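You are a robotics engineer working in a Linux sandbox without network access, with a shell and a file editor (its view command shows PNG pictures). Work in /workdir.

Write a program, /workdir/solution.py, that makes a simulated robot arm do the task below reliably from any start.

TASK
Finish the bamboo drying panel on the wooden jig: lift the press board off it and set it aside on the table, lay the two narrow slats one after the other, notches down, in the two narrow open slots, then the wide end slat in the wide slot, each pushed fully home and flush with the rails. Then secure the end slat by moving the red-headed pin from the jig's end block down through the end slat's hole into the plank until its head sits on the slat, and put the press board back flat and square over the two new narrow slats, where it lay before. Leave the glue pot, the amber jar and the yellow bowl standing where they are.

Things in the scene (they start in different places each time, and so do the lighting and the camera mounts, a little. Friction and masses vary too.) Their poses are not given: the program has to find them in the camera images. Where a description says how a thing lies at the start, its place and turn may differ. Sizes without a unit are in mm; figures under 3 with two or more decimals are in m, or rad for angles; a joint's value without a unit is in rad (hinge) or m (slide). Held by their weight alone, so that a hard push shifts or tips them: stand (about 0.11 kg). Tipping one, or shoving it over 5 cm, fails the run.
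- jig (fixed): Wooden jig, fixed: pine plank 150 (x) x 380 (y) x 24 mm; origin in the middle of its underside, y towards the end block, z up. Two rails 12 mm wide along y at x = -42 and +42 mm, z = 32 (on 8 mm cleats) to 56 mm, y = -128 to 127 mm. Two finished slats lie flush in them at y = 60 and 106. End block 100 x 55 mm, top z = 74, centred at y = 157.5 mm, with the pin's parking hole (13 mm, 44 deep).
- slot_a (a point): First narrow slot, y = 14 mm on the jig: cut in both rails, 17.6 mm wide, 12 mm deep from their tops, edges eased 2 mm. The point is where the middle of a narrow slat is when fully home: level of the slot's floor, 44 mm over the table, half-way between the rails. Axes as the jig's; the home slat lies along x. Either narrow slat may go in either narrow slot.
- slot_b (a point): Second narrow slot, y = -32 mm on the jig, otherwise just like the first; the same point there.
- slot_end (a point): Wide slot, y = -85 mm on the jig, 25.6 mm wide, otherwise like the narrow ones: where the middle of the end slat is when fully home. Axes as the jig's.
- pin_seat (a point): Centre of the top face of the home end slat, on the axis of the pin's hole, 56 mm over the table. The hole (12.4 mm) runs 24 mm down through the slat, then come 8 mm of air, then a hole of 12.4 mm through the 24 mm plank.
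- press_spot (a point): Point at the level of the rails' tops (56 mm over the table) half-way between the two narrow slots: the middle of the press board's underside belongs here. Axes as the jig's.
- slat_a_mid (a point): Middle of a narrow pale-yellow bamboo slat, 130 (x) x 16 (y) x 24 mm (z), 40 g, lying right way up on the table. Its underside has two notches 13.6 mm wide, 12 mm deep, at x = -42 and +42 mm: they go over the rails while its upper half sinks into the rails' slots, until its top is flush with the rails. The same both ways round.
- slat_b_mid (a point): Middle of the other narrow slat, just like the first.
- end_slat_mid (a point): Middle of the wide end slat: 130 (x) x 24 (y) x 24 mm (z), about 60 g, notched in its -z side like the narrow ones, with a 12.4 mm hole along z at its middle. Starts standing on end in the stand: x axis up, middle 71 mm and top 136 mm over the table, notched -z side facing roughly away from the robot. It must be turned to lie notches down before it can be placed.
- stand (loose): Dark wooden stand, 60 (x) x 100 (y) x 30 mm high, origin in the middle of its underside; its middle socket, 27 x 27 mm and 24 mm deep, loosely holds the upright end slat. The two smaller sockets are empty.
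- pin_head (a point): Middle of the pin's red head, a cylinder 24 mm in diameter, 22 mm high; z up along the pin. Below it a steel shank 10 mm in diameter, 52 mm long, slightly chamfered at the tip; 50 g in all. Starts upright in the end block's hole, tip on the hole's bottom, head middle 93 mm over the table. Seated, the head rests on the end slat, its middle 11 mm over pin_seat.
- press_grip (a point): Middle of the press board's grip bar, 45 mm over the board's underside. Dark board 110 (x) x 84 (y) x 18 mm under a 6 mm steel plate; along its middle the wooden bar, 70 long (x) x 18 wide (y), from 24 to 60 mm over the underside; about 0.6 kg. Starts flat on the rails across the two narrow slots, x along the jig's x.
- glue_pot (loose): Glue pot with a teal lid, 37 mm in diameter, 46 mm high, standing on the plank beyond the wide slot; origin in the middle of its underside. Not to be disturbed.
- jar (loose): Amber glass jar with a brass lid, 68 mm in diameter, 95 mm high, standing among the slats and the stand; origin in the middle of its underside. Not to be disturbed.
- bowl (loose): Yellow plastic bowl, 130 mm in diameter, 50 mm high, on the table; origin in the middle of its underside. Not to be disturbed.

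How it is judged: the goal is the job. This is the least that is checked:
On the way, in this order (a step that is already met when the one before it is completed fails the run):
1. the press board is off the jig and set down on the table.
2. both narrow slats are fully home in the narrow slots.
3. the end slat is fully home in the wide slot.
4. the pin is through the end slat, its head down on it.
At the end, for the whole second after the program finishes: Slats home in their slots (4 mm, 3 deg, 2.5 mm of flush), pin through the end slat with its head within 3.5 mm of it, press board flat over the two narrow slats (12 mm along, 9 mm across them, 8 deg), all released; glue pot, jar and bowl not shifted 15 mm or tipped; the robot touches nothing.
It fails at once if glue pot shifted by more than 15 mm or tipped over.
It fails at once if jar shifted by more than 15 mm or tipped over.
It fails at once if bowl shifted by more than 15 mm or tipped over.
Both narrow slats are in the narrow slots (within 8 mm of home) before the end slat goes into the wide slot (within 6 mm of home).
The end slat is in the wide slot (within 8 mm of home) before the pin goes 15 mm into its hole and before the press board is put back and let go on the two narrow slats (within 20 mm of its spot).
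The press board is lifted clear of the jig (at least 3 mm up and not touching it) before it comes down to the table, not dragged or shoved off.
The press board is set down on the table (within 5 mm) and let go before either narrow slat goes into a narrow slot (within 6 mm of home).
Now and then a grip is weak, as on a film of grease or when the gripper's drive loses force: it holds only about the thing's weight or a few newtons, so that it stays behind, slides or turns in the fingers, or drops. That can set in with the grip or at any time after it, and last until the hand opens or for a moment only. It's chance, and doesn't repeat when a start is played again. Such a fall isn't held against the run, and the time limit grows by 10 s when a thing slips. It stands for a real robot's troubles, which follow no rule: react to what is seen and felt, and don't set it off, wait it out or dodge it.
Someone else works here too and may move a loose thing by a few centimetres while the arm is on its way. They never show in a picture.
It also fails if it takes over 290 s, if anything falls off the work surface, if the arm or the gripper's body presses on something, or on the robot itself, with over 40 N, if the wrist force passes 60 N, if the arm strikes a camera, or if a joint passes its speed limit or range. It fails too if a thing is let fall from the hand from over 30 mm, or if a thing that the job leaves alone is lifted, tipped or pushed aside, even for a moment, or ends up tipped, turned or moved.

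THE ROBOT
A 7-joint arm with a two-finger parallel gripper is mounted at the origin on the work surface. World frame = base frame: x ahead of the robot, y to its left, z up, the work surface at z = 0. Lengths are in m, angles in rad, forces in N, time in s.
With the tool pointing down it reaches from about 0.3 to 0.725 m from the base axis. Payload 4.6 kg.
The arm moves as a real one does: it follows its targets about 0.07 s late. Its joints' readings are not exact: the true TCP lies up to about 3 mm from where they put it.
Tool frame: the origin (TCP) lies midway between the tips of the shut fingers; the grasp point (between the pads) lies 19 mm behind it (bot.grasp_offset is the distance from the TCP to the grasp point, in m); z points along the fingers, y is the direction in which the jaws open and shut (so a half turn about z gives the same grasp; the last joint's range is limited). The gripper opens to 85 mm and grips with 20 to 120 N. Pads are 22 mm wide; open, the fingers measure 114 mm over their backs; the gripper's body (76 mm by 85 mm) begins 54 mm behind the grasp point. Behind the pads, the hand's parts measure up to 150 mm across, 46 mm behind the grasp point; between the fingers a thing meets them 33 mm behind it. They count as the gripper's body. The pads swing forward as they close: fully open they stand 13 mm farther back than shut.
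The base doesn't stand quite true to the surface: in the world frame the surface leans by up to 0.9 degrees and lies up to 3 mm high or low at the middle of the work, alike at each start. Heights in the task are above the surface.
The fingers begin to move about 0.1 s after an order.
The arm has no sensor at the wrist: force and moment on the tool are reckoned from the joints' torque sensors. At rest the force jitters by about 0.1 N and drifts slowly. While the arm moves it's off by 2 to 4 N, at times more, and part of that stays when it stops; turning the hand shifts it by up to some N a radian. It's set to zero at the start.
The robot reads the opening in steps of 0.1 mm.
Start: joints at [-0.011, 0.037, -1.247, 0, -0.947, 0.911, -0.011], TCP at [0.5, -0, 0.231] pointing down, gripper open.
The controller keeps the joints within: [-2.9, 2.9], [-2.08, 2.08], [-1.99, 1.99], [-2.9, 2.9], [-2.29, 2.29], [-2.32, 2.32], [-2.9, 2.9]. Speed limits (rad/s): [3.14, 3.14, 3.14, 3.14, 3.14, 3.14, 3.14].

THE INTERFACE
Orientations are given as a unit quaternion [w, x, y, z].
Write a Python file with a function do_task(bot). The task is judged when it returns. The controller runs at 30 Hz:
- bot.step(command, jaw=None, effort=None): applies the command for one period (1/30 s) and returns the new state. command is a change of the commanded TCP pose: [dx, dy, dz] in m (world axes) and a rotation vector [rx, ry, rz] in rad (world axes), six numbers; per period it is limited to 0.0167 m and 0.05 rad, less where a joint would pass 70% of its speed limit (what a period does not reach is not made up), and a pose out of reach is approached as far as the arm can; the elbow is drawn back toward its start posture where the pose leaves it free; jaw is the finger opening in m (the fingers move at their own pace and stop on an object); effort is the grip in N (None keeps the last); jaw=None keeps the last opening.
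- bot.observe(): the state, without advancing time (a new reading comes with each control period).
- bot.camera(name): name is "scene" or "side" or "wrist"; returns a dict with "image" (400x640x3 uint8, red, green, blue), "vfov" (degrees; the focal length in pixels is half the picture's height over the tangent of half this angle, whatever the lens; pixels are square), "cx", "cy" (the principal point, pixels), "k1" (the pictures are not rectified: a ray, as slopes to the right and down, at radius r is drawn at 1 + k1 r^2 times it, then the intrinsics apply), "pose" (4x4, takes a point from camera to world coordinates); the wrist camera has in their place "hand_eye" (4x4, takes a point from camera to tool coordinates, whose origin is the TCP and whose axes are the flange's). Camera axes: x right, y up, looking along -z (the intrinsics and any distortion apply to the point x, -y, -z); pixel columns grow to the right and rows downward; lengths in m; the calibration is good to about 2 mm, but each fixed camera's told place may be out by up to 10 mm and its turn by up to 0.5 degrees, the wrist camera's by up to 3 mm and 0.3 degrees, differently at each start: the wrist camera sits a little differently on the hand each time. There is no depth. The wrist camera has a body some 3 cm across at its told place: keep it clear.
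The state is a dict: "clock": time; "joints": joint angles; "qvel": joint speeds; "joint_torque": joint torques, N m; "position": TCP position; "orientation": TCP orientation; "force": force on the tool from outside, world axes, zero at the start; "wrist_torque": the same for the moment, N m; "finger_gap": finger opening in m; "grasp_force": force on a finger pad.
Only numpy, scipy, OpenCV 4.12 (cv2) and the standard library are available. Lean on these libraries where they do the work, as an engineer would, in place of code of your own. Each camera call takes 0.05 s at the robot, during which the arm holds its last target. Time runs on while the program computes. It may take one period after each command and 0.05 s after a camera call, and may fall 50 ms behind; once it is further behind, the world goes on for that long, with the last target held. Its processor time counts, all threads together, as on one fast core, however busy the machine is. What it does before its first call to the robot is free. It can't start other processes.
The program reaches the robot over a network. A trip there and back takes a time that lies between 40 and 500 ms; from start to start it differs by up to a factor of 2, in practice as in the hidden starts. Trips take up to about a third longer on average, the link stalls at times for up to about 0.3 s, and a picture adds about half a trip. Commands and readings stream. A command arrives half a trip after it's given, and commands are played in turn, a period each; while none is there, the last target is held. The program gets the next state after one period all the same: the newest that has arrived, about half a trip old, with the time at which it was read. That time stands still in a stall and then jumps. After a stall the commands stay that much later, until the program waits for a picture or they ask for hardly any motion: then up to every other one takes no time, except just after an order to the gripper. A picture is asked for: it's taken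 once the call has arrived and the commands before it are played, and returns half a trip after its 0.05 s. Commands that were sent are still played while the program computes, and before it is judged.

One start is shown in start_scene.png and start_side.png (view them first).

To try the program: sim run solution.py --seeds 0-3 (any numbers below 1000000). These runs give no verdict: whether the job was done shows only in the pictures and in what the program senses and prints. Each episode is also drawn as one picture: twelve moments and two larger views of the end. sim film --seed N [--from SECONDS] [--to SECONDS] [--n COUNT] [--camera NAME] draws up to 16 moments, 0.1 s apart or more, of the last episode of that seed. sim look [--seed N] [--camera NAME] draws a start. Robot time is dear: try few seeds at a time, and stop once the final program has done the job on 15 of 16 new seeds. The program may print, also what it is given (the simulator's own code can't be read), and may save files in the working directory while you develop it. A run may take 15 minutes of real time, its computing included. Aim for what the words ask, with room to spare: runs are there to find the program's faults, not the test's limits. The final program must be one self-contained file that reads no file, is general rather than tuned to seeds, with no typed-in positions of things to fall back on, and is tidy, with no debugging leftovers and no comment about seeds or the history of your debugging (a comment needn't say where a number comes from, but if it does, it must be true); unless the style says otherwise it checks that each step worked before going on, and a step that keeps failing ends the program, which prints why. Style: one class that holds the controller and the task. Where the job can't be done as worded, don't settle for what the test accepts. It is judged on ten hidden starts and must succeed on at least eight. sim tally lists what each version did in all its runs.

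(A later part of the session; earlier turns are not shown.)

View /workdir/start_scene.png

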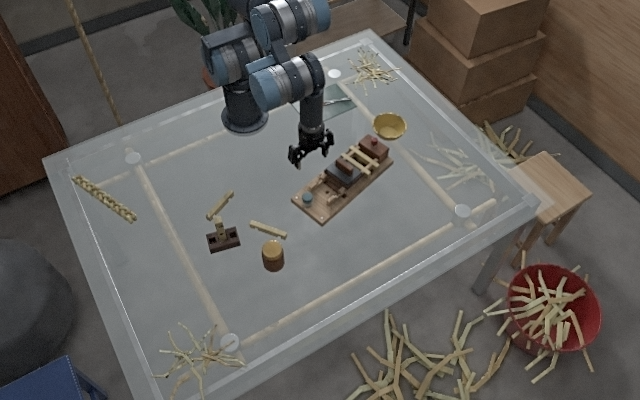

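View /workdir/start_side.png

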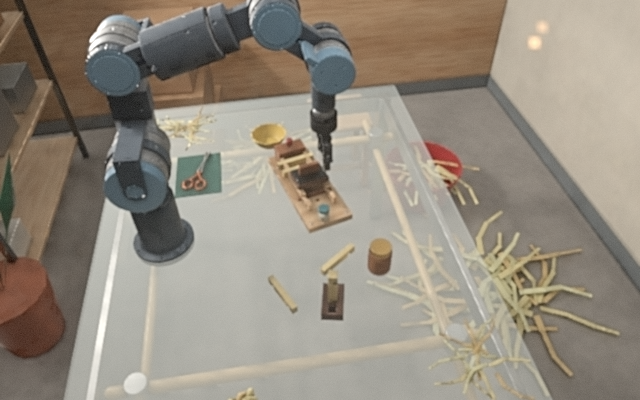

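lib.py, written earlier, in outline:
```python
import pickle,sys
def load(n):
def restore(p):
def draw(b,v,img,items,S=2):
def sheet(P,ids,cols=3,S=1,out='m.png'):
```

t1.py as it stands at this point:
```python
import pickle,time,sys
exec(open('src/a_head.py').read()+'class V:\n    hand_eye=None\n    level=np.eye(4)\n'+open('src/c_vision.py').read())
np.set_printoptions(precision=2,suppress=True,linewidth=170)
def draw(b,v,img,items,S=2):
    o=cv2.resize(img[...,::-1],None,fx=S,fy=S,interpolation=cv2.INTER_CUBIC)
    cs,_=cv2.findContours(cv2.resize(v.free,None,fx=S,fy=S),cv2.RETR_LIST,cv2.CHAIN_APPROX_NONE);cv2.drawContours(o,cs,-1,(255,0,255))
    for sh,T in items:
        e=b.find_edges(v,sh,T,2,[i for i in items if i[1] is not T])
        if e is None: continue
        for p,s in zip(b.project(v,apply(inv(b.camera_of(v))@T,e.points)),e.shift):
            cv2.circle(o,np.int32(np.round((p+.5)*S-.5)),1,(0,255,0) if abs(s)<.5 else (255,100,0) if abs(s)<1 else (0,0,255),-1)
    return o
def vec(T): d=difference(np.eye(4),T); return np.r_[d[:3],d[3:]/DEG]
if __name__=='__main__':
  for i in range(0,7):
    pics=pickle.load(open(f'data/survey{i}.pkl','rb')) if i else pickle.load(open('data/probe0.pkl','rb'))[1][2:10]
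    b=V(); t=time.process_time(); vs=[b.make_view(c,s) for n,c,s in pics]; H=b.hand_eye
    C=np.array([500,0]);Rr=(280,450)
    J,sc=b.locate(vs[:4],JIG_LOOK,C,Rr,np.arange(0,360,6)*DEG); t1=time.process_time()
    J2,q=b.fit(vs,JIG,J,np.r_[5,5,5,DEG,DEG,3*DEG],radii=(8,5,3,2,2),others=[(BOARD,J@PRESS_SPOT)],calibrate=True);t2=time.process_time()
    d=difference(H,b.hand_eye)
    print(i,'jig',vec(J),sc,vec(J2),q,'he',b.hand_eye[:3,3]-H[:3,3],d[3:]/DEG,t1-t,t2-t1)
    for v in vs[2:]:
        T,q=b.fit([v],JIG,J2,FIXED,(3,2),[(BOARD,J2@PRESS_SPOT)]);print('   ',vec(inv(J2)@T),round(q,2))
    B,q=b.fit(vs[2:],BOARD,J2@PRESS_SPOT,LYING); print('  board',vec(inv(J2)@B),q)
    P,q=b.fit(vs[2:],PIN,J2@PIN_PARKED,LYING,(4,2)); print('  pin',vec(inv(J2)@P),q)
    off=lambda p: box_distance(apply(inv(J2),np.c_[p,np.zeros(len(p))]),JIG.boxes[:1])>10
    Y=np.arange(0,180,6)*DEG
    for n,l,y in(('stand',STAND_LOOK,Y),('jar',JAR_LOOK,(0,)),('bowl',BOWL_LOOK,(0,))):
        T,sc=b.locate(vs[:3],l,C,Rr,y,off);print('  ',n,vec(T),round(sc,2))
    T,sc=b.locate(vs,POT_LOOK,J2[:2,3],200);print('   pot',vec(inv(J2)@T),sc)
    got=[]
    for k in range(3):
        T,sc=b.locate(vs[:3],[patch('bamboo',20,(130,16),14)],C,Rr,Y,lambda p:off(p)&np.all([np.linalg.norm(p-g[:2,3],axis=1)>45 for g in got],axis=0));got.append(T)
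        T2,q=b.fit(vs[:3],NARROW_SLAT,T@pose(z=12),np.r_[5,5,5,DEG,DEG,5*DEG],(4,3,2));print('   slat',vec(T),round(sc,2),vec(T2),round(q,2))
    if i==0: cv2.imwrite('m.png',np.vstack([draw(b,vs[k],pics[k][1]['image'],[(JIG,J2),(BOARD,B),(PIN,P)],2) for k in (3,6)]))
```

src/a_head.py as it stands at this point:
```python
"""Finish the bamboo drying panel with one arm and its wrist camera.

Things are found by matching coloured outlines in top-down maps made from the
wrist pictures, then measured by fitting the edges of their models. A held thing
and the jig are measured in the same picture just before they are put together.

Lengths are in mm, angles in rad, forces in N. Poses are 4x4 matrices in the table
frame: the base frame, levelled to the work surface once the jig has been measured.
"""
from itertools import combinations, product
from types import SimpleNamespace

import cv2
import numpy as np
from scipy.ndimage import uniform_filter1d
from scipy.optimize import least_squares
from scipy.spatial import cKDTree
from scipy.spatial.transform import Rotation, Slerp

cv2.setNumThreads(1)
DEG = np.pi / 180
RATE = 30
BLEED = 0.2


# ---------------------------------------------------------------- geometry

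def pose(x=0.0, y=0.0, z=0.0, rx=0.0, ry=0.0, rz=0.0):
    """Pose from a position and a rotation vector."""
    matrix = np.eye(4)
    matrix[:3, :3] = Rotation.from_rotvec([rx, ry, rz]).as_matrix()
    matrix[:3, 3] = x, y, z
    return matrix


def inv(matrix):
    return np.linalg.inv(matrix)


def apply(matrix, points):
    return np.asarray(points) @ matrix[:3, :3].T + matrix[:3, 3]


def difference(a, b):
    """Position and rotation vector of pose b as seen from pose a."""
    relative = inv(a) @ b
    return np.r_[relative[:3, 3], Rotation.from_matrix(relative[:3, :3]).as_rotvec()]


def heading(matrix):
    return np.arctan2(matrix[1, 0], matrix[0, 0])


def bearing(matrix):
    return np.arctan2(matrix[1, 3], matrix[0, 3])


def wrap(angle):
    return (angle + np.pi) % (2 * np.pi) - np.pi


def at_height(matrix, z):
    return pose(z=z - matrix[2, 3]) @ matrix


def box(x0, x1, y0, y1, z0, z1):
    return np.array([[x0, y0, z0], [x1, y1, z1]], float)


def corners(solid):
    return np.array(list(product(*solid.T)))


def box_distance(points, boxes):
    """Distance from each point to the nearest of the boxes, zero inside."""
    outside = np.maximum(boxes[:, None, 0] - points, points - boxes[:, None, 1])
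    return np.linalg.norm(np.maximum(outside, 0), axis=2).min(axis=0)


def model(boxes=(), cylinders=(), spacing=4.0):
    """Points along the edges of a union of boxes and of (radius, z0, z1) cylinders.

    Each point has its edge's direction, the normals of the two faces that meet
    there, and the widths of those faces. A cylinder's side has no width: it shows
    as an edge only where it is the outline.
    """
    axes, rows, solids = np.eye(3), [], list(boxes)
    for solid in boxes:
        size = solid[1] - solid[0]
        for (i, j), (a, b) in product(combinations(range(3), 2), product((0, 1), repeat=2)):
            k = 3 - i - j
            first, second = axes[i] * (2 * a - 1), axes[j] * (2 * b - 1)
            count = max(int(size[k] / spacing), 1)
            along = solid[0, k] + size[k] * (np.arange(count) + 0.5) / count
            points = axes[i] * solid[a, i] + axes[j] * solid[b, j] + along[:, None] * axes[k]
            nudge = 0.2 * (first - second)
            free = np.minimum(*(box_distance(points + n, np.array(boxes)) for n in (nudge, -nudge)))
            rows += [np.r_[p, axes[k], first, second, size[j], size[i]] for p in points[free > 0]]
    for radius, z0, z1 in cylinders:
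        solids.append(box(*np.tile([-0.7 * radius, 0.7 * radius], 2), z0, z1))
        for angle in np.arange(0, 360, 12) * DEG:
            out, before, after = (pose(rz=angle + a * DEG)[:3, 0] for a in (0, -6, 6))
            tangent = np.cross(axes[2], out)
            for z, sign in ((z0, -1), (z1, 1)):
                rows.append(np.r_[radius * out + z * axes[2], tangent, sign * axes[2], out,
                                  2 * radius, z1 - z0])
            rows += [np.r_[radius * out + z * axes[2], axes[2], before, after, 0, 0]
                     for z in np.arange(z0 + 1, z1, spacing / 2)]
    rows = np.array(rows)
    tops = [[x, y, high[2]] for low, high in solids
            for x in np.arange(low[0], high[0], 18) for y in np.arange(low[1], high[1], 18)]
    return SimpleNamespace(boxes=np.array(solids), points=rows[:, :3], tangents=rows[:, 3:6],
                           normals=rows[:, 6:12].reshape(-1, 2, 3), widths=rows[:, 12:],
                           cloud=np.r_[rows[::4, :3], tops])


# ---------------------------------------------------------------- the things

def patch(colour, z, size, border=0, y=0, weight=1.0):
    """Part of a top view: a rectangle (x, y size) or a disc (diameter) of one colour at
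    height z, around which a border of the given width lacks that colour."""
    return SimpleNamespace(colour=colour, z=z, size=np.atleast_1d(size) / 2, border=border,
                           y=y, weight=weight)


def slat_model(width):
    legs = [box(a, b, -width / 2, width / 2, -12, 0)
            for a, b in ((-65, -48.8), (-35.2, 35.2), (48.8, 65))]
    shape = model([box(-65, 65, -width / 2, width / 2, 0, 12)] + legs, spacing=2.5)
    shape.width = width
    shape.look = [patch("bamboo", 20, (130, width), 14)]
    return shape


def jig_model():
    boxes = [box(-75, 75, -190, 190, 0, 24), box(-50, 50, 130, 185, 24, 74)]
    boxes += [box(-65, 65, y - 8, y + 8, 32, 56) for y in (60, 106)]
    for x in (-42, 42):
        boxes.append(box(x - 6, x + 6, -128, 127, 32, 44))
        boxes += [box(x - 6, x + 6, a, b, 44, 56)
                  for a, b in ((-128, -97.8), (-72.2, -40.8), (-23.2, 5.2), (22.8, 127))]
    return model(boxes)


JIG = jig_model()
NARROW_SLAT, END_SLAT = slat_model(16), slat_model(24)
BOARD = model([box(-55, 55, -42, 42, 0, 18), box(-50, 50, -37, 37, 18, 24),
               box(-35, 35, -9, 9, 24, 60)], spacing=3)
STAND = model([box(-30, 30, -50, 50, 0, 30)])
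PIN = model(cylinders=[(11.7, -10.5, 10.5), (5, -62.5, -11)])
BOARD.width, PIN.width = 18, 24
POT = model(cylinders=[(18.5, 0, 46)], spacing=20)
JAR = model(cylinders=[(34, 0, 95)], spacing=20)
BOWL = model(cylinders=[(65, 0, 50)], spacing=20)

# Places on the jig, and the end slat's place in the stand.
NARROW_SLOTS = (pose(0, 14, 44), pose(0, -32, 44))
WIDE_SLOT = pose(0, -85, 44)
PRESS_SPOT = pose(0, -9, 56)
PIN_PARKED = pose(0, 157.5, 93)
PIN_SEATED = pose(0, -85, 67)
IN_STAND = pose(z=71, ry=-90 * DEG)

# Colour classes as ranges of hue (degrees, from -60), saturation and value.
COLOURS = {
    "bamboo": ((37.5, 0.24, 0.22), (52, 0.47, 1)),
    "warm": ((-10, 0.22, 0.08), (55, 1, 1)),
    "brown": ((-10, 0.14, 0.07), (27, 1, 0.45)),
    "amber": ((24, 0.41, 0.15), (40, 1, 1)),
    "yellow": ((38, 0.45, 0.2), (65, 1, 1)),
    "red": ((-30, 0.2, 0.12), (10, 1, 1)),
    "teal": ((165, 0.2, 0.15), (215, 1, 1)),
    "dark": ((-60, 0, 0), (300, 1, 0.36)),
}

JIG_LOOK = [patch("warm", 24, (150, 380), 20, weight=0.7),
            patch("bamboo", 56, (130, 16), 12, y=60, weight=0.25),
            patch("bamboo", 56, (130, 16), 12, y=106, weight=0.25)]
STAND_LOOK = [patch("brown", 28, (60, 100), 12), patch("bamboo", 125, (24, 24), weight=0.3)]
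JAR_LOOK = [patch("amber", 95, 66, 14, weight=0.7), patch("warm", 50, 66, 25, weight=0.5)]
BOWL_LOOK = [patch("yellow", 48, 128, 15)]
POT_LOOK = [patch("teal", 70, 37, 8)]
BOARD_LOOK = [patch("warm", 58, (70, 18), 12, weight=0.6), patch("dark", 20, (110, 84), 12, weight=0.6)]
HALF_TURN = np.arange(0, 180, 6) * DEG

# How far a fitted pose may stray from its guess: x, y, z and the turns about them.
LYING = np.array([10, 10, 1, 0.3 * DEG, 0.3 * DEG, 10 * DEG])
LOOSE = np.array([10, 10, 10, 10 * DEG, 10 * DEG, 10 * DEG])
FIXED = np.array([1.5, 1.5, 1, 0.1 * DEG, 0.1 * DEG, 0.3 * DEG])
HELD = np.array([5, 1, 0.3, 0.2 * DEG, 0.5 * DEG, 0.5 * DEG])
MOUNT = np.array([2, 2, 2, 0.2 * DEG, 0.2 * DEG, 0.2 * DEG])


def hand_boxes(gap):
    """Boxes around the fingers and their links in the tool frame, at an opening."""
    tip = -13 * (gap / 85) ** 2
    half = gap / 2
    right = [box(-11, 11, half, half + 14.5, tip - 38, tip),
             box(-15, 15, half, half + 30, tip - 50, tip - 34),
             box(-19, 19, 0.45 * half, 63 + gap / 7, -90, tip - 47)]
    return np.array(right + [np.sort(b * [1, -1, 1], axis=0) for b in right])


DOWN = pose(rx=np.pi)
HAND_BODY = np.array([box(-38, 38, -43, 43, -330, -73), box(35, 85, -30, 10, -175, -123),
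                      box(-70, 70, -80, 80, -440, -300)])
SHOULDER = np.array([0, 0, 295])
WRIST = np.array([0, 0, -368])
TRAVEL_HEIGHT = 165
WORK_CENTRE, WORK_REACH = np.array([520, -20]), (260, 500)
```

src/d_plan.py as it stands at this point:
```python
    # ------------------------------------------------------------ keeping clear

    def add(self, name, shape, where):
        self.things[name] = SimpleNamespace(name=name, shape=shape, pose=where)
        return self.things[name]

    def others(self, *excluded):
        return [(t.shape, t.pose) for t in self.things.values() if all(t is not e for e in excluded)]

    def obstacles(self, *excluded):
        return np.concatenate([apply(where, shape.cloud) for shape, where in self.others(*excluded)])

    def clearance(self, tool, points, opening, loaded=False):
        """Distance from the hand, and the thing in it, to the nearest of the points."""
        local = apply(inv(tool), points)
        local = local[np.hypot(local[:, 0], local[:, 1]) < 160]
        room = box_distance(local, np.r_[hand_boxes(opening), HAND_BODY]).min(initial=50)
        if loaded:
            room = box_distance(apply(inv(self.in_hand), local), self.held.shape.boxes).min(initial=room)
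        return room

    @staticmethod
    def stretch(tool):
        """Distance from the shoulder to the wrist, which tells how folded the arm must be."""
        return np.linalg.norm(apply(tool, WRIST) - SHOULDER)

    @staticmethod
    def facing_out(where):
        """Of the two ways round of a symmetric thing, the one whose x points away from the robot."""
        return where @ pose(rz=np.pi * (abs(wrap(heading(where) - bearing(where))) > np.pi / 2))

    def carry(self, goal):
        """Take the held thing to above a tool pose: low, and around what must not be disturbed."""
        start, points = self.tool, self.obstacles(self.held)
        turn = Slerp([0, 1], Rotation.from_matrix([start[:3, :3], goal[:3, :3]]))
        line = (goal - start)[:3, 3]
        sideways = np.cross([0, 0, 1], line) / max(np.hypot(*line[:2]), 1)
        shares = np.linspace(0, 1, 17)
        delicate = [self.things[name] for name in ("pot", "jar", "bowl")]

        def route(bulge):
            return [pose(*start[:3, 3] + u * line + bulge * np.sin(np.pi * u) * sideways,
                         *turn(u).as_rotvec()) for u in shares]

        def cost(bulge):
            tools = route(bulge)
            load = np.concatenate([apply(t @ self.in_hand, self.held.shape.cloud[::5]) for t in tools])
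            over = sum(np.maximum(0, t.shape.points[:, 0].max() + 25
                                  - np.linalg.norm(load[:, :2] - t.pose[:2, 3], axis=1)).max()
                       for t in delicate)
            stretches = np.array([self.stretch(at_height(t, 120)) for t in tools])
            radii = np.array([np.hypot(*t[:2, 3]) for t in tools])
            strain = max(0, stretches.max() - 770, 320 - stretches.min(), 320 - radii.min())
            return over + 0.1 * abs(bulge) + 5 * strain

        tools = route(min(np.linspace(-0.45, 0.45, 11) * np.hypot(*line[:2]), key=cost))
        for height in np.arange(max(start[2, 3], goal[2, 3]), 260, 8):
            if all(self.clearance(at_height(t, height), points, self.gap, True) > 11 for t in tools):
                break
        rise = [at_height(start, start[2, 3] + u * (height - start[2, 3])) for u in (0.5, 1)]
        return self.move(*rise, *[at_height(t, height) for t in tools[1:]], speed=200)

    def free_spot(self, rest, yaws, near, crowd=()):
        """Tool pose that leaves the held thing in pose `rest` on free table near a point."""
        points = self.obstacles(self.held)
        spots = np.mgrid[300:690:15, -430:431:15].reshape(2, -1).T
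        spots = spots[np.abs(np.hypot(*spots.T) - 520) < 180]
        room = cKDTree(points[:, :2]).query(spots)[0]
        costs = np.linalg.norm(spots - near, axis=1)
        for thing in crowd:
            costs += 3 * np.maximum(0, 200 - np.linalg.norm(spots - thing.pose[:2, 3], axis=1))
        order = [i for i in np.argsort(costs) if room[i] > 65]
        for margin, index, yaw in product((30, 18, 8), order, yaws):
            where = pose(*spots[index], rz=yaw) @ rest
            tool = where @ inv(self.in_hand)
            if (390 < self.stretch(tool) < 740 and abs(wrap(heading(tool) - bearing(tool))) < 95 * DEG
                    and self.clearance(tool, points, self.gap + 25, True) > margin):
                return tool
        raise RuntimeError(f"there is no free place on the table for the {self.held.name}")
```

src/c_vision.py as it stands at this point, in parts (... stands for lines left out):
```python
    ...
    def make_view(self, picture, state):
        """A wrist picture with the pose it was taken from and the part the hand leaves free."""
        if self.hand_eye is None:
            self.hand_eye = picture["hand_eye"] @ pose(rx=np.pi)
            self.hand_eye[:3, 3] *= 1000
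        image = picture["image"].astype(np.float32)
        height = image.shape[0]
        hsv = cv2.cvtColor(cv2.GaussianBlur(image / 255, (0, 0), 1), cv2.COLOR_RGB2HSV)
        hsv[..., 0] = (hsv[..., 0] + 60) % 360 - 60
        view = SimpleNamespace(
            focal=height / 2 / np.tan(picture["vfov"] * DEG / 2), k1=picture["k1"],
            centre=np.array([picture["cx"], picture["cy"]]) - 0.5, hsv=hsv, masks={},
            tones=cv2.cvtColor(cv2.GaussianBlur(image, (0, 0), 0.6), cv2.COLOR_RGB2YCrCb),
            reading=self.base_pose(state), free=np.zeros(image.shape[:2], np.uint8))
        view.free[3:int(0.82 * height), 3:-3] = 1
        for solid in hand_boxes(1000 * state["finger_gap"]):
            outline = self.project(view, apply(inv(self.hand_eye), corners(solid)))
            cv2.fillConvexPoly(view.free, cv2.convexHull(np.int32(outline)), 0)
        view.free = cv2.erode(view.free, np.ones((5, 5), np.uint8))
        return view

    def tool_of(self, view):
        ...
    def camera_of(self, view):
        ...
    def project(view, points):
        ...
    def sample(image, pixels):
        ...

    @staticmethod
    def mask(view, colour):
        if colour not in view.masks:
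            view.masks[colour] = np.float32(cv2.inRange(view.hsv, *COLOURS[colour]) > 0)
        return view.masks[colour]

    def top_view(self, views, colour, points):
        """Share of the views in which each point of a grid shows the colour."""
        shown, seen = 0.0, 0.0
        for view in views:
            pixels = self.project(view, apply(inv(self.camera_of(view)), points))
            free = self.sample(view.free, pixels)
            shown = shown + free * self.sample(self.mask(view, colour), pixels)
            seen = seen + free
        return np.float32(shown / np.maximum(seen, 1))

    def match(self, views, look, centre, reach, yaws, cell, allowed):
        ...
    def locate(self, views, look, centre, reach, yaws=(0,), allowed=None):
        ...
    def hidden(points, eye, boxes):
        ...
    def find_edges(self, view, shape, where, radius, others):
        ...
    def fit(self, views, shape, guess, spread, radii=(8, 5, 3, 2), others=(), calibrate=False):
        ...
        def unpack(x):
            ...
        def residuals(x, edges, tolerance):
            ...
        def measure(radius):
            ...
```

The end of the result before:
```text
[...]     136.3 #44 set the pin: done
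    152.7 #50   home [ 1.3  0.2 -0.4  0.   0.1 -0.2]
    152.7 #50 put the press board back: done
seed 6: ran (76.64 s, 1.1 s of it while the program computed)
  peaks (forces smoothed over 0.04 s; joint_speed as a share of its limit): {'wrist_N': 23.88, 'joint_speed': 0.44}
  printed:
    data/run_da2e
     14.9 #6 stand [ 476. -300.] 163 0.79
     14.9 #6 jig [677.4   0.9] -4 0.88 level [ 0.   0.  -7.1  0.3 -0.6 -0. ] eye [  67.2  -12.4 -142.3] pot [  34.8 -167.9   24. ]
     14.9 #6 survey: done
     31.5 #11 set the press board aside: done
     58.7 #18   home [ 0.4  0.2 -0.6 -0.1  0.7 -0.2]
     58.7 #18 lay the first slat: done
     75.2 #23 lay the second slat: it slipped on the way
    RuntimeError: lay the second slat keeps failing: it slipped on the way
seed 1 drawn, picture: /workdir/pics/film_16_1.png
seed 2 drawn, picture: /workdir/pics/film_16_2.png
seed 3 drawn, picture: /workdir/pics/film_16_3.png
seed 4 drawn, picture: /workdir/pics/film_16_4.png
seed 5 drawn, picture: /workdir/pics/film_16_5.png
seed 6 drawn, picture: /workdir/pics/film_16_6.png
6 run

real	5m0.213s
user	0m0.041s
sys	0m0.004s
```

```bash
cd /workdir/data; head -8 run_36d4.txt; grep -A8 '#45' run_36d4.txt | head -8; echo; head -20 run_250e.txt; echo; tail -22 run_da2e.txt | head -14; grep -h clearance run_*.txt | awk '{print $4}' | xargs; grep -h -E 'found|stand 0' run_2fc4.txt; grep -h pushed *.txt; cd ..; python3 - <<'E'
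from lib import *
P=load('36d4')[1];Q=load('250e')[1];R=load('da2e')[1]
sheet([P[2],P[6],P[47],Q[0],Q[2],Q[3],R[21],R[22],R[23]],range(9))
E
```

View /workdir/m.png

```text
 15.1 #6 bowl [338. 344.] 0 0.28
 15.1 #6 survey: the bowl is not to be seen
 30.8 #13 bowl [338. 344.] 0 0.37
 30.8 #13 jar [ 390. -364.] 0 0.77
 30.8 #13 stand [ 610. -342.] 25 0.76
 30.8 #13 first slat [ 442. -110.] 67 0.81
 30.8 #13 second slat [ 540. -192.] 61 0.77
 30.8 #13 jig [642.9  61.3] 15 0.89 level [ 0.   0.1 -8.2  0.6 -0.8 -0. ] eye [  69.1   -9.7 -142.5] pot [   3.1 -168.9   24. ]
145.2 #45   measure pin 0.75 moved [ 1.1 -1.2 -0.1 -0.1  0.  -0. ] z 92.8
146.5 #46   measure pin 0.85 moved [-0.9  0.2 -0.  -0.1 -0.1  0. ] z 92.8
152.4 #47   held pin 0.29 moved [-0.1  0.2 -0.  -0.  -0.   0. ] at [-0.1 -0.2 -7. ] gap 22.7 32
152.4 #47 set the pin: could not grasp it
152.4 #47 Traceback (most recent call last):
  File "/workdir/dev.py", line 921, in do_task
    try: b.run()
         ~~~~~^^

 14.0 #6 bowl [320. 414.] 0 0.24
 14.0 #6 survey: the bowl is not to be seen
 28.9 #13 bowl [312. 414.] 0 0.30
 28.9 #13 survey: the bowl is not to be seen
 28.9 #13 Traceback (most recent call last):
  File "/workdir/dev.py", line 921, in do_task
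    try: b.run()
         ~~~~~^^
  File "/workdir/dev.py", line 884, in run
    self.attempt("survey", self.survey)
    ~~~~~~~~~~~~^^^^^^^^^^^^^^^^^^^^^^^
  File "/workdir/dev.py", line 881, in attempt
    raise RuntimeError(f"{title} keeps failing: {trouble}")
RuntimeError: survey keeps failing: the bowl is not to be seen


 58.7 #18   measure first slat 1.00 moved [ 0.2  0.3  0.6 -0.1  0.6 -0.2] z 43.5
 58.7 #18   home [ 0.4  0.2 -0.6 -0.1  0.7 -0.2]
 58.7 #18 lay the first slat: done
 61.4 #19   found second slat 0.87 [0. 4.]
 61.4 #19   measure second slat 1.00 moved [-0.1 -0.7 -0.8 -0.  -0.  -0.1] z 11.2
 61.4 #19   clearance 50 [  0.   0.  -5. 180.   0.   0.]
 63.1 #20   measure second slat 0.90 moved [ 1.2  0.9  0.9 -0.  -0.   0.3] z 12.1
 69.0 #21   held second slat 0.80 moved [ 0.   0.3  0.   0.  -0.   0.2] at [ 0.  -0.3 -5. ] gap 15.3 30
 70.0 #22   held second slat 0.80 moved [-0.  -0.   0.   0.   0.   0.1] at [-0.  -0.3 -5. ] gap 15.3 30
 75.2 #23   held second slat 0.49 moved [ 0.2  0.2  0.   0.  -0.  -0. ] at [ 0.2 -0.5 -5.1] gap 15.3 30
 75.2 #23 lay the second slat: it slipped on the way
 75.2 #23 Traceback (most recent call last):
  File "/workdir/dev.py", line 921, in do_task
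    try: b.run()
35 40 23 7 16 50 50 50 50 50 42 50 50 50 14 50 50 50
 31.8 #12   found first slat 0.88 [16. -8.]
 53.2 #19   found second slat 0.85 [0. 0.]
 74.3 #26   stand 0.96 [2. 0.]
 93.7 #31   found end slat 0.87 [-2.  0.]
139.6 #45   found press board 0.99 [0. 0.]
 49.2 #17   pushed 30.7 [-2.8 -1.6 17.9]
 70.5 #24   pushed 31.7 [-15.3  -0.2  20.5]
110.2 #36   pushed 29.2 [-4.5 -0.2 13.9]
136.5 #43   pushed 56.0 [-7.5 -1.  20.3]
 54.7 #17   pushed 28.8 [-2.1  1.  14.3]
 78.1 #24   pushed 30.3 [-5.9 -1.2 21. ]
121.5 #36   pushed 29.7 [-9.9  0.3 16.8]
149.2 #43   pushed 56.5 [-4.5  1.3 18.9]
 70.6 #24   pushed 30.3 [-1.8 -0.1 11.5]
 94.6 #31   pushed 30.5 [-0.8 -0.4 14. ]
141.6 #43   pushed 28.0 [-1.8  3.4 15.2]
 48.8 #17   pushed 29.9 [-2.3 -1.7 12.3]
 70.7 #24   pushed 29.1 [-1.9  0.1 13.1]
114.7 #36   pushed 28.8 [-9.2  0.4 13. ]
138.7 #43   pushed 56.6 [-5.3 -0.  21. ]
 48.5 #17   pushed 29.8 [-2.6 -1.4 12.1]
 52.2 #17   pushed 30.2 [-1.   0.1 12.5]
 70.8 #24   pushed 30.9 [-5.3  0.1 20.1]
110.8 #36   pushed 28.7 [-4.  -1.6 11. ]
134.7 #43   pushed 55.9 [-3.1 -2.6 15.5]
 56.9 #17   pushed 30.3 [-13.8   0.1  16.9]
```

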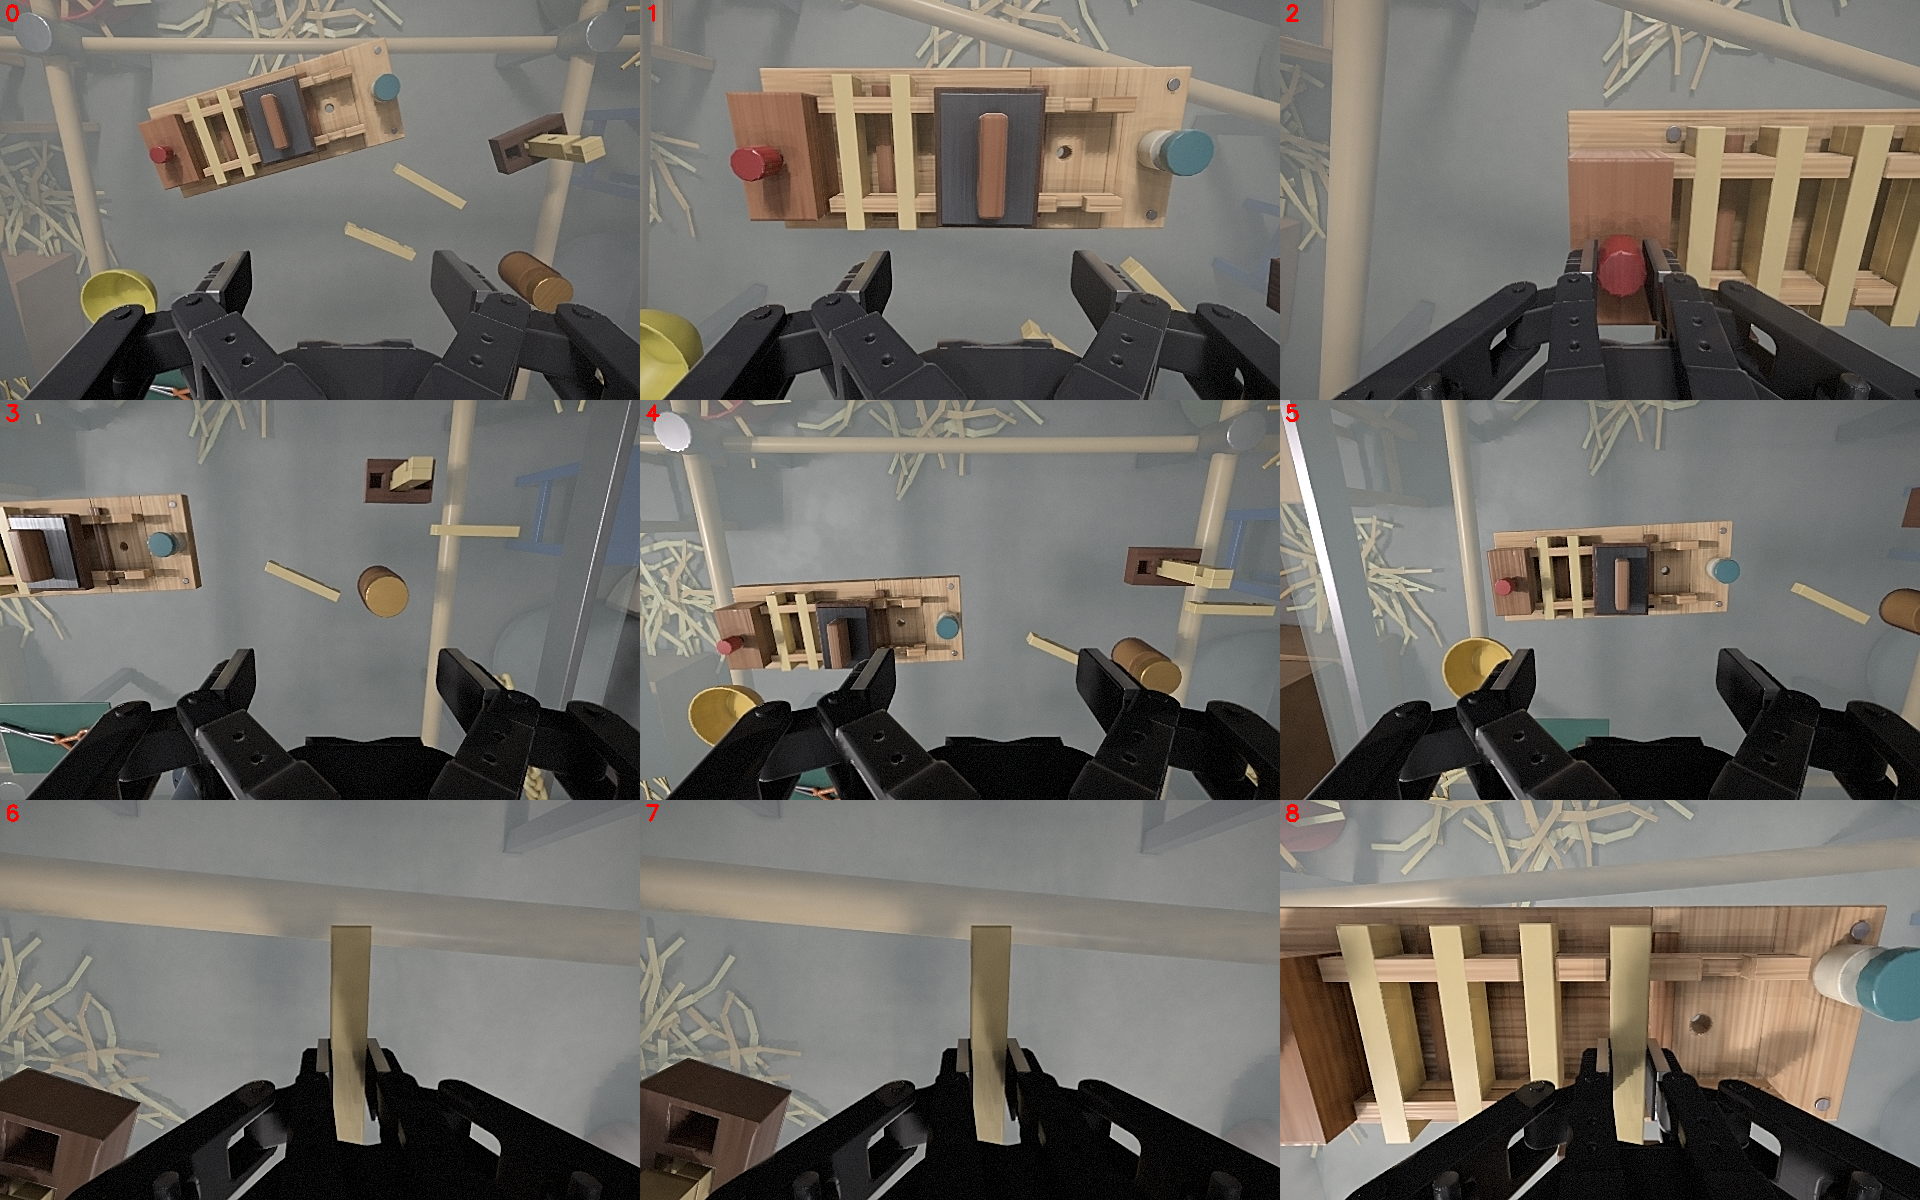

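```bash
cd /workdir; cp -r src src_v1; python3 - <<'E'
s=open('src/a_head.py').read()
i=s.index("# ---------------------------------------------------------------- the things")
head=s[:i]
head=head.replace('''def box(x0''','''def footing(matrix):
    """The level pose on the table under a pose."""
    return pose(*matrix[:2, 3], rz=heading(matrix))


def facing_out(matrix):
    """Of the two ways round of a symmetric thing, the one whose x points away from the robot."""
    return matrix @ pose(rz=np.pi * (abs(wrap(heading(matrix) - bearing(matrix))) > np.pi / 2))


def between(a, b, share):
    """Tool pose part of the way from a to b, turning the way round that the last joint allows."""
    yaws = [bearing(t) + wrap(heading(t) - bearing(t)) for t in (a, b)]
    tilts = Rotation.from_matrix([(pose(rz=-yaw) @ t)[:3, :3] for yaw, t in zip(yaws, (a, b))])
    place = a[:3, 3] + share * (b - a)[:3, 3]
    tilt = Slerp([0, 1], tilts)(share).as_rotvec()
    return pose(*place, rz=np.interp(share, [0, 1], yaws)) @ pose(0, 0, 0, *tilt)


def box(x0''')
head=head.replace("RATE = 30\nBLEED = 0.2\n","RATE = 30\n")
tail='''# ---------------------------------------------------------------- the things

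# Colour classes as ranges of hue (degrees, from -60), saturation and value.
COLOURS = {
    "bamboo": ((37, 0.22, 0.15), (54, 0.52, 1)),
    "warm": ((-10, 0.2, 0.08), (55, 1, 1)),
    "brown": ((-10, 0.14, 0.07), (27, 1, 0.45)),
    "amber": ((24, 0.41, 0.15), (40, 1, 1)),
    "yellow": ((38, 0.45, 0.2), (65, 1, 1)),
    "red": ((-30, 0.12, 0.08), (11, 1, 1)),
    "teal": ((165, 0.2, 0.15), (215, 1, 1)),
    "dark": ((-60, 0, 0), (300, 1, 0.36)),
}


def patch(colour, z, size, border=0, y=0, weight=1.0):
    """Part of a top view: a rectangle (x, y size) or a disc (diameter) of one colour at
    height z, around which a border of the given width lacks that colour."""
    return SimpleNamespace(colour=colour, z=z, size=np.atleast_1d(size) / 2, border=border,
                           y=y, weight=weight)


def slat_model(width):
    boxes = [box(-65, 65, -width / 2, width / 2, 0, 12)]
    boxes += [box(a, b, -width / 2, width / 2, -12, 0)
              for a, b in ((-65, -48.8), (-35.2, 35.2), (48.8, 65))]
    return model([patch("bamboo", 20, (130, width), 14)], boxes, spacing=2.5,
                 colour="bamboo", hulls=[corners(b) for b in boxes], effort=30)


def jig_model():
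    look = [patch("warm", 24, (150, 380), 20, weight=0.7)]
    look += [patch("bamboo", 56, (130, 16), 12, y=y, weight=0.25) for y in (60, 106)]
    finished = [box(-65, 65, y - 8, y + 8, 32, 56) for y in (60, 106)]
    boxes = [box(-75, 75, -190, 190, 0, 24), box(-50, 50, 130, 185, 24, 74)] + finished
    for x in (-42, 42):
        boxes.append(box(x - 6, x + 6, -128, 127, 32, 44))
        boxes += [box(x - 6, x + 6, a, b, 44, 56)
                  for a, b in ((-128, -97.8), (-72.2, -40.8), (-23.2, 5.2), (22.8, 127))]
    return model(look, boxes, colour="bamboo", hulls=[corners(b) for b in finished])


def board_model():
    look = [patch("warm", 58, (70, 18), 12, weight=0.6), patch("dark", 20, (110, 84), 12, weight=0.6)]
    bar = box(-35, 35, -9, 9, 24, 60)
    return model(look, [box(-55, 55, -42, 42, 0, 18), box(-50, 50, -37, 37, 18, 24), bar],
                 spacing=3, colour="warm", hulls=[corners(bar)], effort=70)


def pin_model():
    head = [apply(pose(rz=a * DEG), [12, 0, z]) for a in range(0, 360, 20) for z in (-10.5, 10.5)]
    return model([patch("red", 14, 24, 10)], cylinders=[(11.7, -10.5, 10.5), (5, -62.5, -11)],
                 colour="red", hulls=[np.array(head)], effort=30)


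JIG, BOARD, PIN = jig_model(), board_model(), pin_model()
NARROW_SLAT, END_SLAT = slat_model(16), slat_model(24)
STAND = model([patch("brown", 28, (60, 100), 12), patch("bamboo", 125, (24, 24), weight=0.3)],
              [box(-30, 30, -50, 50, 0, 30)])
POT = model([patch("teal", 70, 37, 8)], cylinders=[(18.5, 0, 46)], spacing=20)
JAR = model([patch("amber", 95, 66, 14, weight=0.7), patch("warm", 50, 66, 25, weight=0.5)],
            cylinders=[(34, 0, 95)], spacing=20)
BOWL = model([patch("yellow", 48, 128, 15)], cylinders=[(65, 0, 50)], spacing=20)
SLAT_ON_END = [patch("bamboo", z, (24, 20), 10, weight=0.45) for z in (70, 128)]

# Places on the jig.
NARROW_SLOTS = (pose(0, 14, 44), pose(0, -32, 44))
WIDE_SLOT = pose(0, -85, 44)
PRESS_SPOT = pose(0, -9, 56)
PIN_PARKED = pose(0, 157.5, 93)
PIN_SEATED = pose(0, -85, 67)

# A slat's ways of resting on the table and in the stand.
NOTCHES_DOWN = pose(z=12)
ON_END = pose(z=65, ry=-90 * DEG)
IN_STAND = pose(z=6) @ ON_END
ROLLS = [pose(rx=a * DEG) for a in (0, 90, 180, 270)]
FLIPS = [np.eye(4), pose(rz=np.pi)]

# How far a fitted pose may stray from its guess: x, y, z and the turns about them.
LYING = np.array([10, 10, 1, 0.3 * DEG, 0.3 * DEG, 10 * DEG])
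STANDING = np.array([1, 4, 4, 4 * DEG, 2 * DEG, 2 * DEG])
LOOSE = np.array([10, 10, 10, 10 * DEG, 10 * DEG, 10 * DEG])
FIXED = np.array([1.5, 1.5, 1, 0.1 * DEG, 0.1 * DEG, 0.3 * DEG])
HELD = np.array([3, 1, 0.3, 0.2 * DEG, 0.5 * DEG, 0.5 * DEG])
MOUNT = np.array([2, 2, 2, 0.2 * DEG, 0.2 * DEG, 0.2 * DEG])

HALF_TURN = np.arange(0, 180, 6) * DEG
FULL_TURN = np.arange(0, 360, 6) * DEG
WORK_CENTRE, WORK_REACH = np.array([510, -20]), (270, 500)


# ---------------------------------------------------------------- the robot

DOWN = pose(rx=np.pi)
SHOULDER = np.array([0, 0, 295])
WRIST = np.array([0, 0, -368])
TRAVEL_HEIGHT = 165

# The gripper's body, the camera and the wrist, in the tool frame.
HAND_BODY = np.array([box(-38, 38, -43, 43, -330, -73), box(35, 85, -30, 10, -175, -123),
                      box(-70, 70, -80, 80, -440, -300)])


def finger_boxes(gap):
    """Boxes around the fingers and their links in the tool frame, at an opening."""
    half, tip = gap / 2, -13 * (gap / 85) ** 2.7
    right = [box(-11, 11, half, half + 14.5, tip - 38, tip),
             box(-14, 14, half + 1, half + 30, tip - 50, tip - 34),
             box(-19, 19, half + 1, 63 + gap / 7, -90, tip - 47),
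             box(-19, 19, 0.45 * half, half + 1, -90, -70)]
    return np.array(right + [np.sort(b * [1, -1, 1], axis=0) for b in right])


# Grips are tool poses in a thing's own frame, the preferred ones first.
BOARD_GRIPS = [flip @ pose(z=32) @ DOWN for flip in FLIPS]
PIN_GRIPS = [pose(z=-7 if tilt == 0 else 0, rz=turn * DEG) @ pose(ry=-tilt * DEG) @ DOWN
             for tilt in (0, 25, 40, 50) for turn in range(0, 360, 15)]
# From above and between the rails, so that the slat can go straight into a slot.
SLOT_GRIPS = [flip @ pose(x, 0, -4) @ DOWN for x in (0, -8, 8, -16, 16) for flip in FLIPS]
# Anywhere along the slat, whichever side is up.
RESCUE_GRIPS = [roll @ flip @ pose(x, 0, z, ry=tilt * DEG) @ DOWN
                for tilt in (0, 20, -20) for z in (0, 4) for x in (0, -20, 20, -40, 40)
                for roll in ROLLS for flip in FLIPS]
# Aslant near the +x end: the hand leans one way with the slat on end, the other with it lying.
TIPPING_GRIPS = [pose(25, ry=(90 - lean) * DEG) @ DOWN @ flip
                 for flip in FLIPS for lean in (45, 40, 35)]
RAISING_GRIPS = [roll @ pose(25, 0, 4, ry=(90 - lean) * DEG) @ DOWN @ flip
                 for flip in FLIPS for lean in (45, 50) for roll in ROLLS]


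'''
head=head.replace('''def model(boxes=(), cylinders=(), spacing=4.0):
    """Points along the edges of a union of boxes and of (radius, z0, z1) cylinders.

    Each point has its edge's direction, the normals of the two faces that meet
    there, and the widths of those faces. A cylinder's side has no width: it shows
    as an edge only where it is the outline.
    """''','''def model(look, boxes=(), cylinders=(), spacing=4.0, colour=None, hulls=(), effort=None):
    """Describe a thing made of boxes and of (radius, z0, z1) cylinders about its z axis.

    `look` is its top view, `hulls` are the convex parts that show `colour` and are
    gripped with `effort`. Each edge point has its edge's direction, the normals of the
    two faces that meet there, and the widths of those faces. A cylinder's side has no
    width: it shows as an edge only where it is the outline.
    """''')
head=head.replace("cloud=np.r_[rows[::4, :3], tops])","cloud=np.r_[rows[::4, :3], tops], look=look, colour=colour,\n                           hulls=hulls, effort=effort)")
open('src/a_head.py','w').write(head+tail)

s=open('src/c_vision.py').read()
s=s.replace("hand_boxes","finger_boxes").replace("BLEED","0.2")
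s=s.replace("np.ones((5, 5), np.uint8))","np.ones((3, 3), np.uint8))")
s=s.replace('''            outline = self.project(view, apply(inv(self.hand_eye), corners(solid)))
            cv2.fillConvexPoly(view.free, cv2.convexHull(np.int32(outline)), 0)
''','''            view.free &= 1 - self.silhouette(view, [corners(solid)], self.tool_of(view))
''')
s=s.replace('''    def top_view(self, views, colour, points):''','''    def silhouette(self, view, hulls, where):
        image = np.zeros_like(view.free)
        for hull in hulls:
            pixels = self.project(view, apply(inv(self.camera_of(view)) @ where, hull))
            cv2.fillConvexPoly(image, cv2.convexHull(np.int32(16 * pixels)), 1, shift=4)
        return image

    def overlap(self, views, shape, where):
        """Share of a thing's silhouette that shows its colour, less the share just around it."""
        inside, around = [], []
        for view in views:
            drawn, mask = self.silhouette(view, shape.hulls, where), self.mask(view, shape.colour)
            ring = cv2.dilate(drawn, np.ones((13, 13), np.uint8)) - drawn
            inside.append(mask[drawn & view.free > 0])
            around.append(mask[ring & view.free > 0])
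        inside, around = np.concatenate(inside), np.concatenate(around)
        return inside.sum() / max(len(inside), 100) - around.sum() / max(len(around), 100)

    def top_view(self, views, colour, points):''')
open('src/c_vision.py','w').write(s)
E
cat src/a_head.py src/b_ctrl.py src/c_vision.py src/d_plan.py src/e_task.py src/z_dev.py > dev.py
cat > t4.py <<'E'
from lib import *
np.set_printoptions(precision=2)
R={}
for n in '4d8e 36d4 2fc4 3404 9e37 da2e'.split():
  L,P=load(n)
  for i,p in enumerate(P):
    if not p['held']: continue
    b,v=restore(p);t=b.tool_of(v);sh=b.held.shape
    T,q=b.fit([v],sh,t@b.in_hand,HELD,(6,3,2)); H=inv(t)@T
    probes=[pose(5),pose(-5),pose(z=7),pose(z=-7),pose(z=-10)@pose(ry=10*DEG)@pose(z=10),pose(z=-10)@pose(ry=-10*DEG)@pose(z=10)]
    o=b.overlap([v],sh,T); pr=np.array([b.overlap([v],sh,t@m@H) for m in probes])-o
    key=p['held'].replace('first','n').replace('second','n')+(' tilt' if abs(H[2,2])<.9 else '')
    T2,q2=b.fit([v],sh,T,np.array([8,.5,8,.2*DEG,8*DEG,.3*DEG]) ,(8,5,3,2))
    R.setdefault(key,[]).append(np.r_[q,o,pr,q2,vec(inv(T)@T2)[[0,2,4]],H[:2,3]])
for k,a in R.items():
    a=np.array(a);print(k,len(a));print(np.percentile(a,[0,10,50,90,100],axis=0))
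E
python3 t4.py
```

```text
press board 24
[[ 0.71  0.84 -0.1  -0.38 -0.15 -0.1  -0.03 -0.19  0.66 -0.7  -0.35 -0.41 -0.8  -0.99]
 [ 0.72  0.87 -0.09 -0.35 -0.14 -0.08 -0.02 -0.18  0.73 -0.13 -0.27 -0.27 -0.69 -0.9 ]
 [ 0.81  0.92 -0.08 -0.32 -0.13 -0.04 -0.02 -0.14  0.82  0.01  0.1  -0.01  0.09 -0.78]
 [ 0.84  0.94 -0.07 -0.28 -0.11  0.03  0.   -0.11  0.86  0.12  0.85  0.6   0.38 -0.54]
 [ 0.86  0.94 -0.06 -0.23 -0.06  0.04  0.01 -0.11  0.86  0.19  2.98  0.97  0.47 -0.39]]
n slat 47
[[  0.6    0.85  -0.08  -0.18  -0.19  -0.07  -0.08  -0.24   0.73  -0.37  -2.65  -3.04 -16.25  -1.25]
 [  0.75   0.88  -0.07  -0.16  -0.19  -0.05  -0.08  -0.16   0.8   -0.15  -1.76  -1.27  -0.64  -0.9 ]
 [  0.88   0.94  -0.07  -0.15  -0.13  -0.03  -0.05  -0.13   0.89   0.15   1.    -0.07  -0.01  -0.62]
 [  0.98   0.95  -0.06  -0.11  -0.05   0.04  -0.01  -0.06   1.     0.64   2.88   1.26   0.75  -0.23]
 [  1.     0.96  -0.03  -0.    -0.01   0.06   0.01  -0.04   1.     0.93   4.78   2.47  17.97  -0.01]]
end slat tilt 15
[[  0.64   0.23  -0.16  -0.41  -0.18  -0.28  -0.57  -0.13   0.62  -1.06  -0.5   -0.43 -17.73  -1.43]
 [  0.75   0.58  -0.15  -0.41  -0.17  -0.28  -0.56  -0.1    0.69  -0.79  -0.32  -0.37 -17.63  -1.35]
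 [  0.89   0.71  -0.08  -0.4   -0.06  -0.18  -0.3   -0.09   0.9    0.22  -0.12  -0.15 -16.85  -0.86]
 [  0.97   0.9   -0.04  -0.22  -0.03  -0.07  -0.24  -0.04   0.98   0.82   1.04   0.8  -16.3   -0.58]
 [  0.97   0.96   0.01  -0.15   0.04   0.    -0.18  -0.     0.98   2.18   3.17   1.95 -15.88  -0.48]]
end slat 20
[[ 0.69  0.91 -0.07 -0.21 -0.21 -0.05 -0.08 -0.17  0.84 -0.69 -1.05  0.23 -0.71 -0.89]
 [ 0.83  0.92 -0.07 -0.21 -0.18 -0.04 -0.07 -0.17  0.86 -0.41 -0.13  0.44 -0.5  -0.84]
 [ 0.95  0.94 -0.06 -0.2  -0.13 -0.04 -0.06 -0.11  0.97 -0.09  0.59  1.23  0.16 -0.58]
 [ 1.    0.96 -0.06 -0.19 -0.1  -0.01 -0.05 -0.09  1.    0.36  1.18  3.43  1.06 -0.41]
 [ 1.    0.96 -0.05 -0.18 -0.08 -0.01 -0.04 -0.08  1.    0.71  1.6   3.9   1.1  -0.37]]
pin 17
[[ 0.32  0.62 -0.53 -0.45 -0.47 -0.24 -0.05 -0.03  0.37 -2.83 -4.22 -1.27 -0.14 -0.66]
 [ 0.4   0.69 -0.52 -0.37 -0.45 -0.21 -0.04  0.    0.45 -1.57 -3.1  -0.84 -0.12 -0.56]
 [ 0.65  0.74 -0.46 -0.06 -0.37 -0.06 -0.04  0.05  0.69 -1.15 -2.48 -0.34 -0.01 -0.29]
 [ 0.85  0.86 -0.41  0.   -0.3  -0.04 -0.03  0.06  0.89 -0.65 -1.4   2.56  0.23  0.23]
 [ 0.88  0.9  -0.35  0.01 -0.24 -0.04 -0.03  0.06  0.91  0.96  1.7   4.77  0.26  0.35]]
```

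```bash
cd /workdir; cat > t5.py <<'E'
from lib import *
np.set_printoptions(precision=2)
R={}
def piv(a):return pose(z=-10)@pose(ry=a*DEG)@pose(z=10)
SL=[np.eye(4),pose(4),pose(-4),pose(10),pose(-10),pose(z=5),pose(z=9),pose(z=14),piv(8),piv(-8),piv(20),piv(-20),piv(60),piv(-60)]
def slipped(b,v,sh,t,H):
    T,q=b.fit([v],sh,t@H,np.array([5,.7,5,.2*DEG,5*DEG,.4*DEG]),(8,5,3,2))
    d=difference(t@H,T)
    o=b.overlap([v],sh,t@H);g=max(b.overlap([v],sh,t@m@H) for m in (pose(5),pose(-5),pose(z=8)))-o
    return [np.abs(d[:3]).max()>5 or abs(d[4])>5*DEG, o>.5 and g>.025, o<.5 and q<.6]
for n in '4d8e 36d4 2fc4 3404 9e37 da2e'.split():
  L,P=load(n)
  for i,p in enumerate(P):
    if not p['held']: continue
    b,v=restore(p);t=b.tool_of(v);sh=b.held.shape
    T,q=b.fit([v],sh,t@b.in_hand,HELD,(6,3,2)); H=inv(t)@T
    key=p['held'].replace('first','n').replace('second','n')+(' tilt' if abs(H[2,2])<.9 else '')
    r=[slipped(b,v,sh,t,inv(m)@H) for m in SL]
    if any(r[0]):print(n,i,key,r[0])
    R.setdefault(key,[]).append(r)
for k,a in R.items():
    a=np.array(a);print(k,len(a));print(a.mean(0).T,'\n',a.any(2).mean(0))
E
python3 t5.py
```

```text
4d8e 49 press board [np.True_, np.False_, np.False_]
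2fc4 29 end slat tilt [np.False_, np.True_, np.False_]
press board 24
[[0.04 0.08 0.04 0.5  0.04 0.46 0.83 0.33 0.62 0.71 0.75 0.71 0.88 0.33]
 [0.   1.   0.67 0.08 1.   0.08 0.83 1.   0.42 0.   0.5  0.   0.88 0.12]
 [0.   0.   0.   0.04 0.   0.   0.   0.   0.   0.   0.   0.   0.   0.88]] 
 [0.04 1.   0.71 0.62 1.   0.5  0.96 1.   0.71 0.71 0.92 0.71 1.   1.  ]
n slat 47
[[0.   0.04 0.04 0.38 0.06 0.21 0.77 0.96 0.94 0.79 0.94 1.   0.11 0.02]
 [0.   0.96 0.66 0.13 1.   0.36 0.81 1.   0.02 0.02 0.6  0.13 0.   0.  ]
 [0.   0.   0.   0.   0.   0.   0.   0.   0.   0.   0.   0.   0.91 0.96]] 
 [0.   0.96 0.66 0.43 1.   0.49 0.98 1.   0.94 0.81 0.96 1.   1.   0.96]
end slat tilt 15
[[0.   0.   0.07 0.87 0.93 0.   0.87 0.8  0.87 0.4  0.2  0.2  0.07 0.2 ]
 [0.07 0.33 0.33 0.   0.67 0.73 0.4  0.27 0.   0.07 0.07 0.   0.   0.  ]
 [0.   0.07 0.07 0.4  0.33 0.   0.13 0.67 0.   0.4  0.13 0.8  0.53 1.  ]] 
 [0.07 0.4  0.4  1.   1.   0.73 1.   1.   0.87 0.87 0.4  0.93 0.6  1.  ]
end slat 20
[[0.   0.   0.   0.   0.   0.1  1.   0.95 0.65 1.   1.   1.   0.05 0.05]
 [0.   1.   0.65 0.15 1.   0.25 0.95 0.95 0.   0.   0.85 0.   0.   0.  ]
 [0.   0.   0.   0.   0.   0.   0.   0.   0.   0.   0.   0.   0.95 0.85]] 
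 [0.   1.   0.65 0.15 1.   0.35 1.   1.   0.65 1.   1.   1.   1.   0.9 ]
pin 17
[[0.   0.18 0.59 0.12 0.12 0.82 0.53 0.53 0.65 0.59 0.12 0.65 0.29 0.47]
 [0.   0.71 0.06 0.12 0.   0.24 1.   0.47 0.   0.   0.06 0.24 0.29 0.  ]
 [0.   0.   0.53 0.88 0.82 0.   0.   0.24 0.   0.   0.   0.   0.   0.88]] 
 [0.   0.71 0.94 1.   0.82 0.82 1.   0.88 0.65 0.59 0.18 0.71 0.47 0.94]
```

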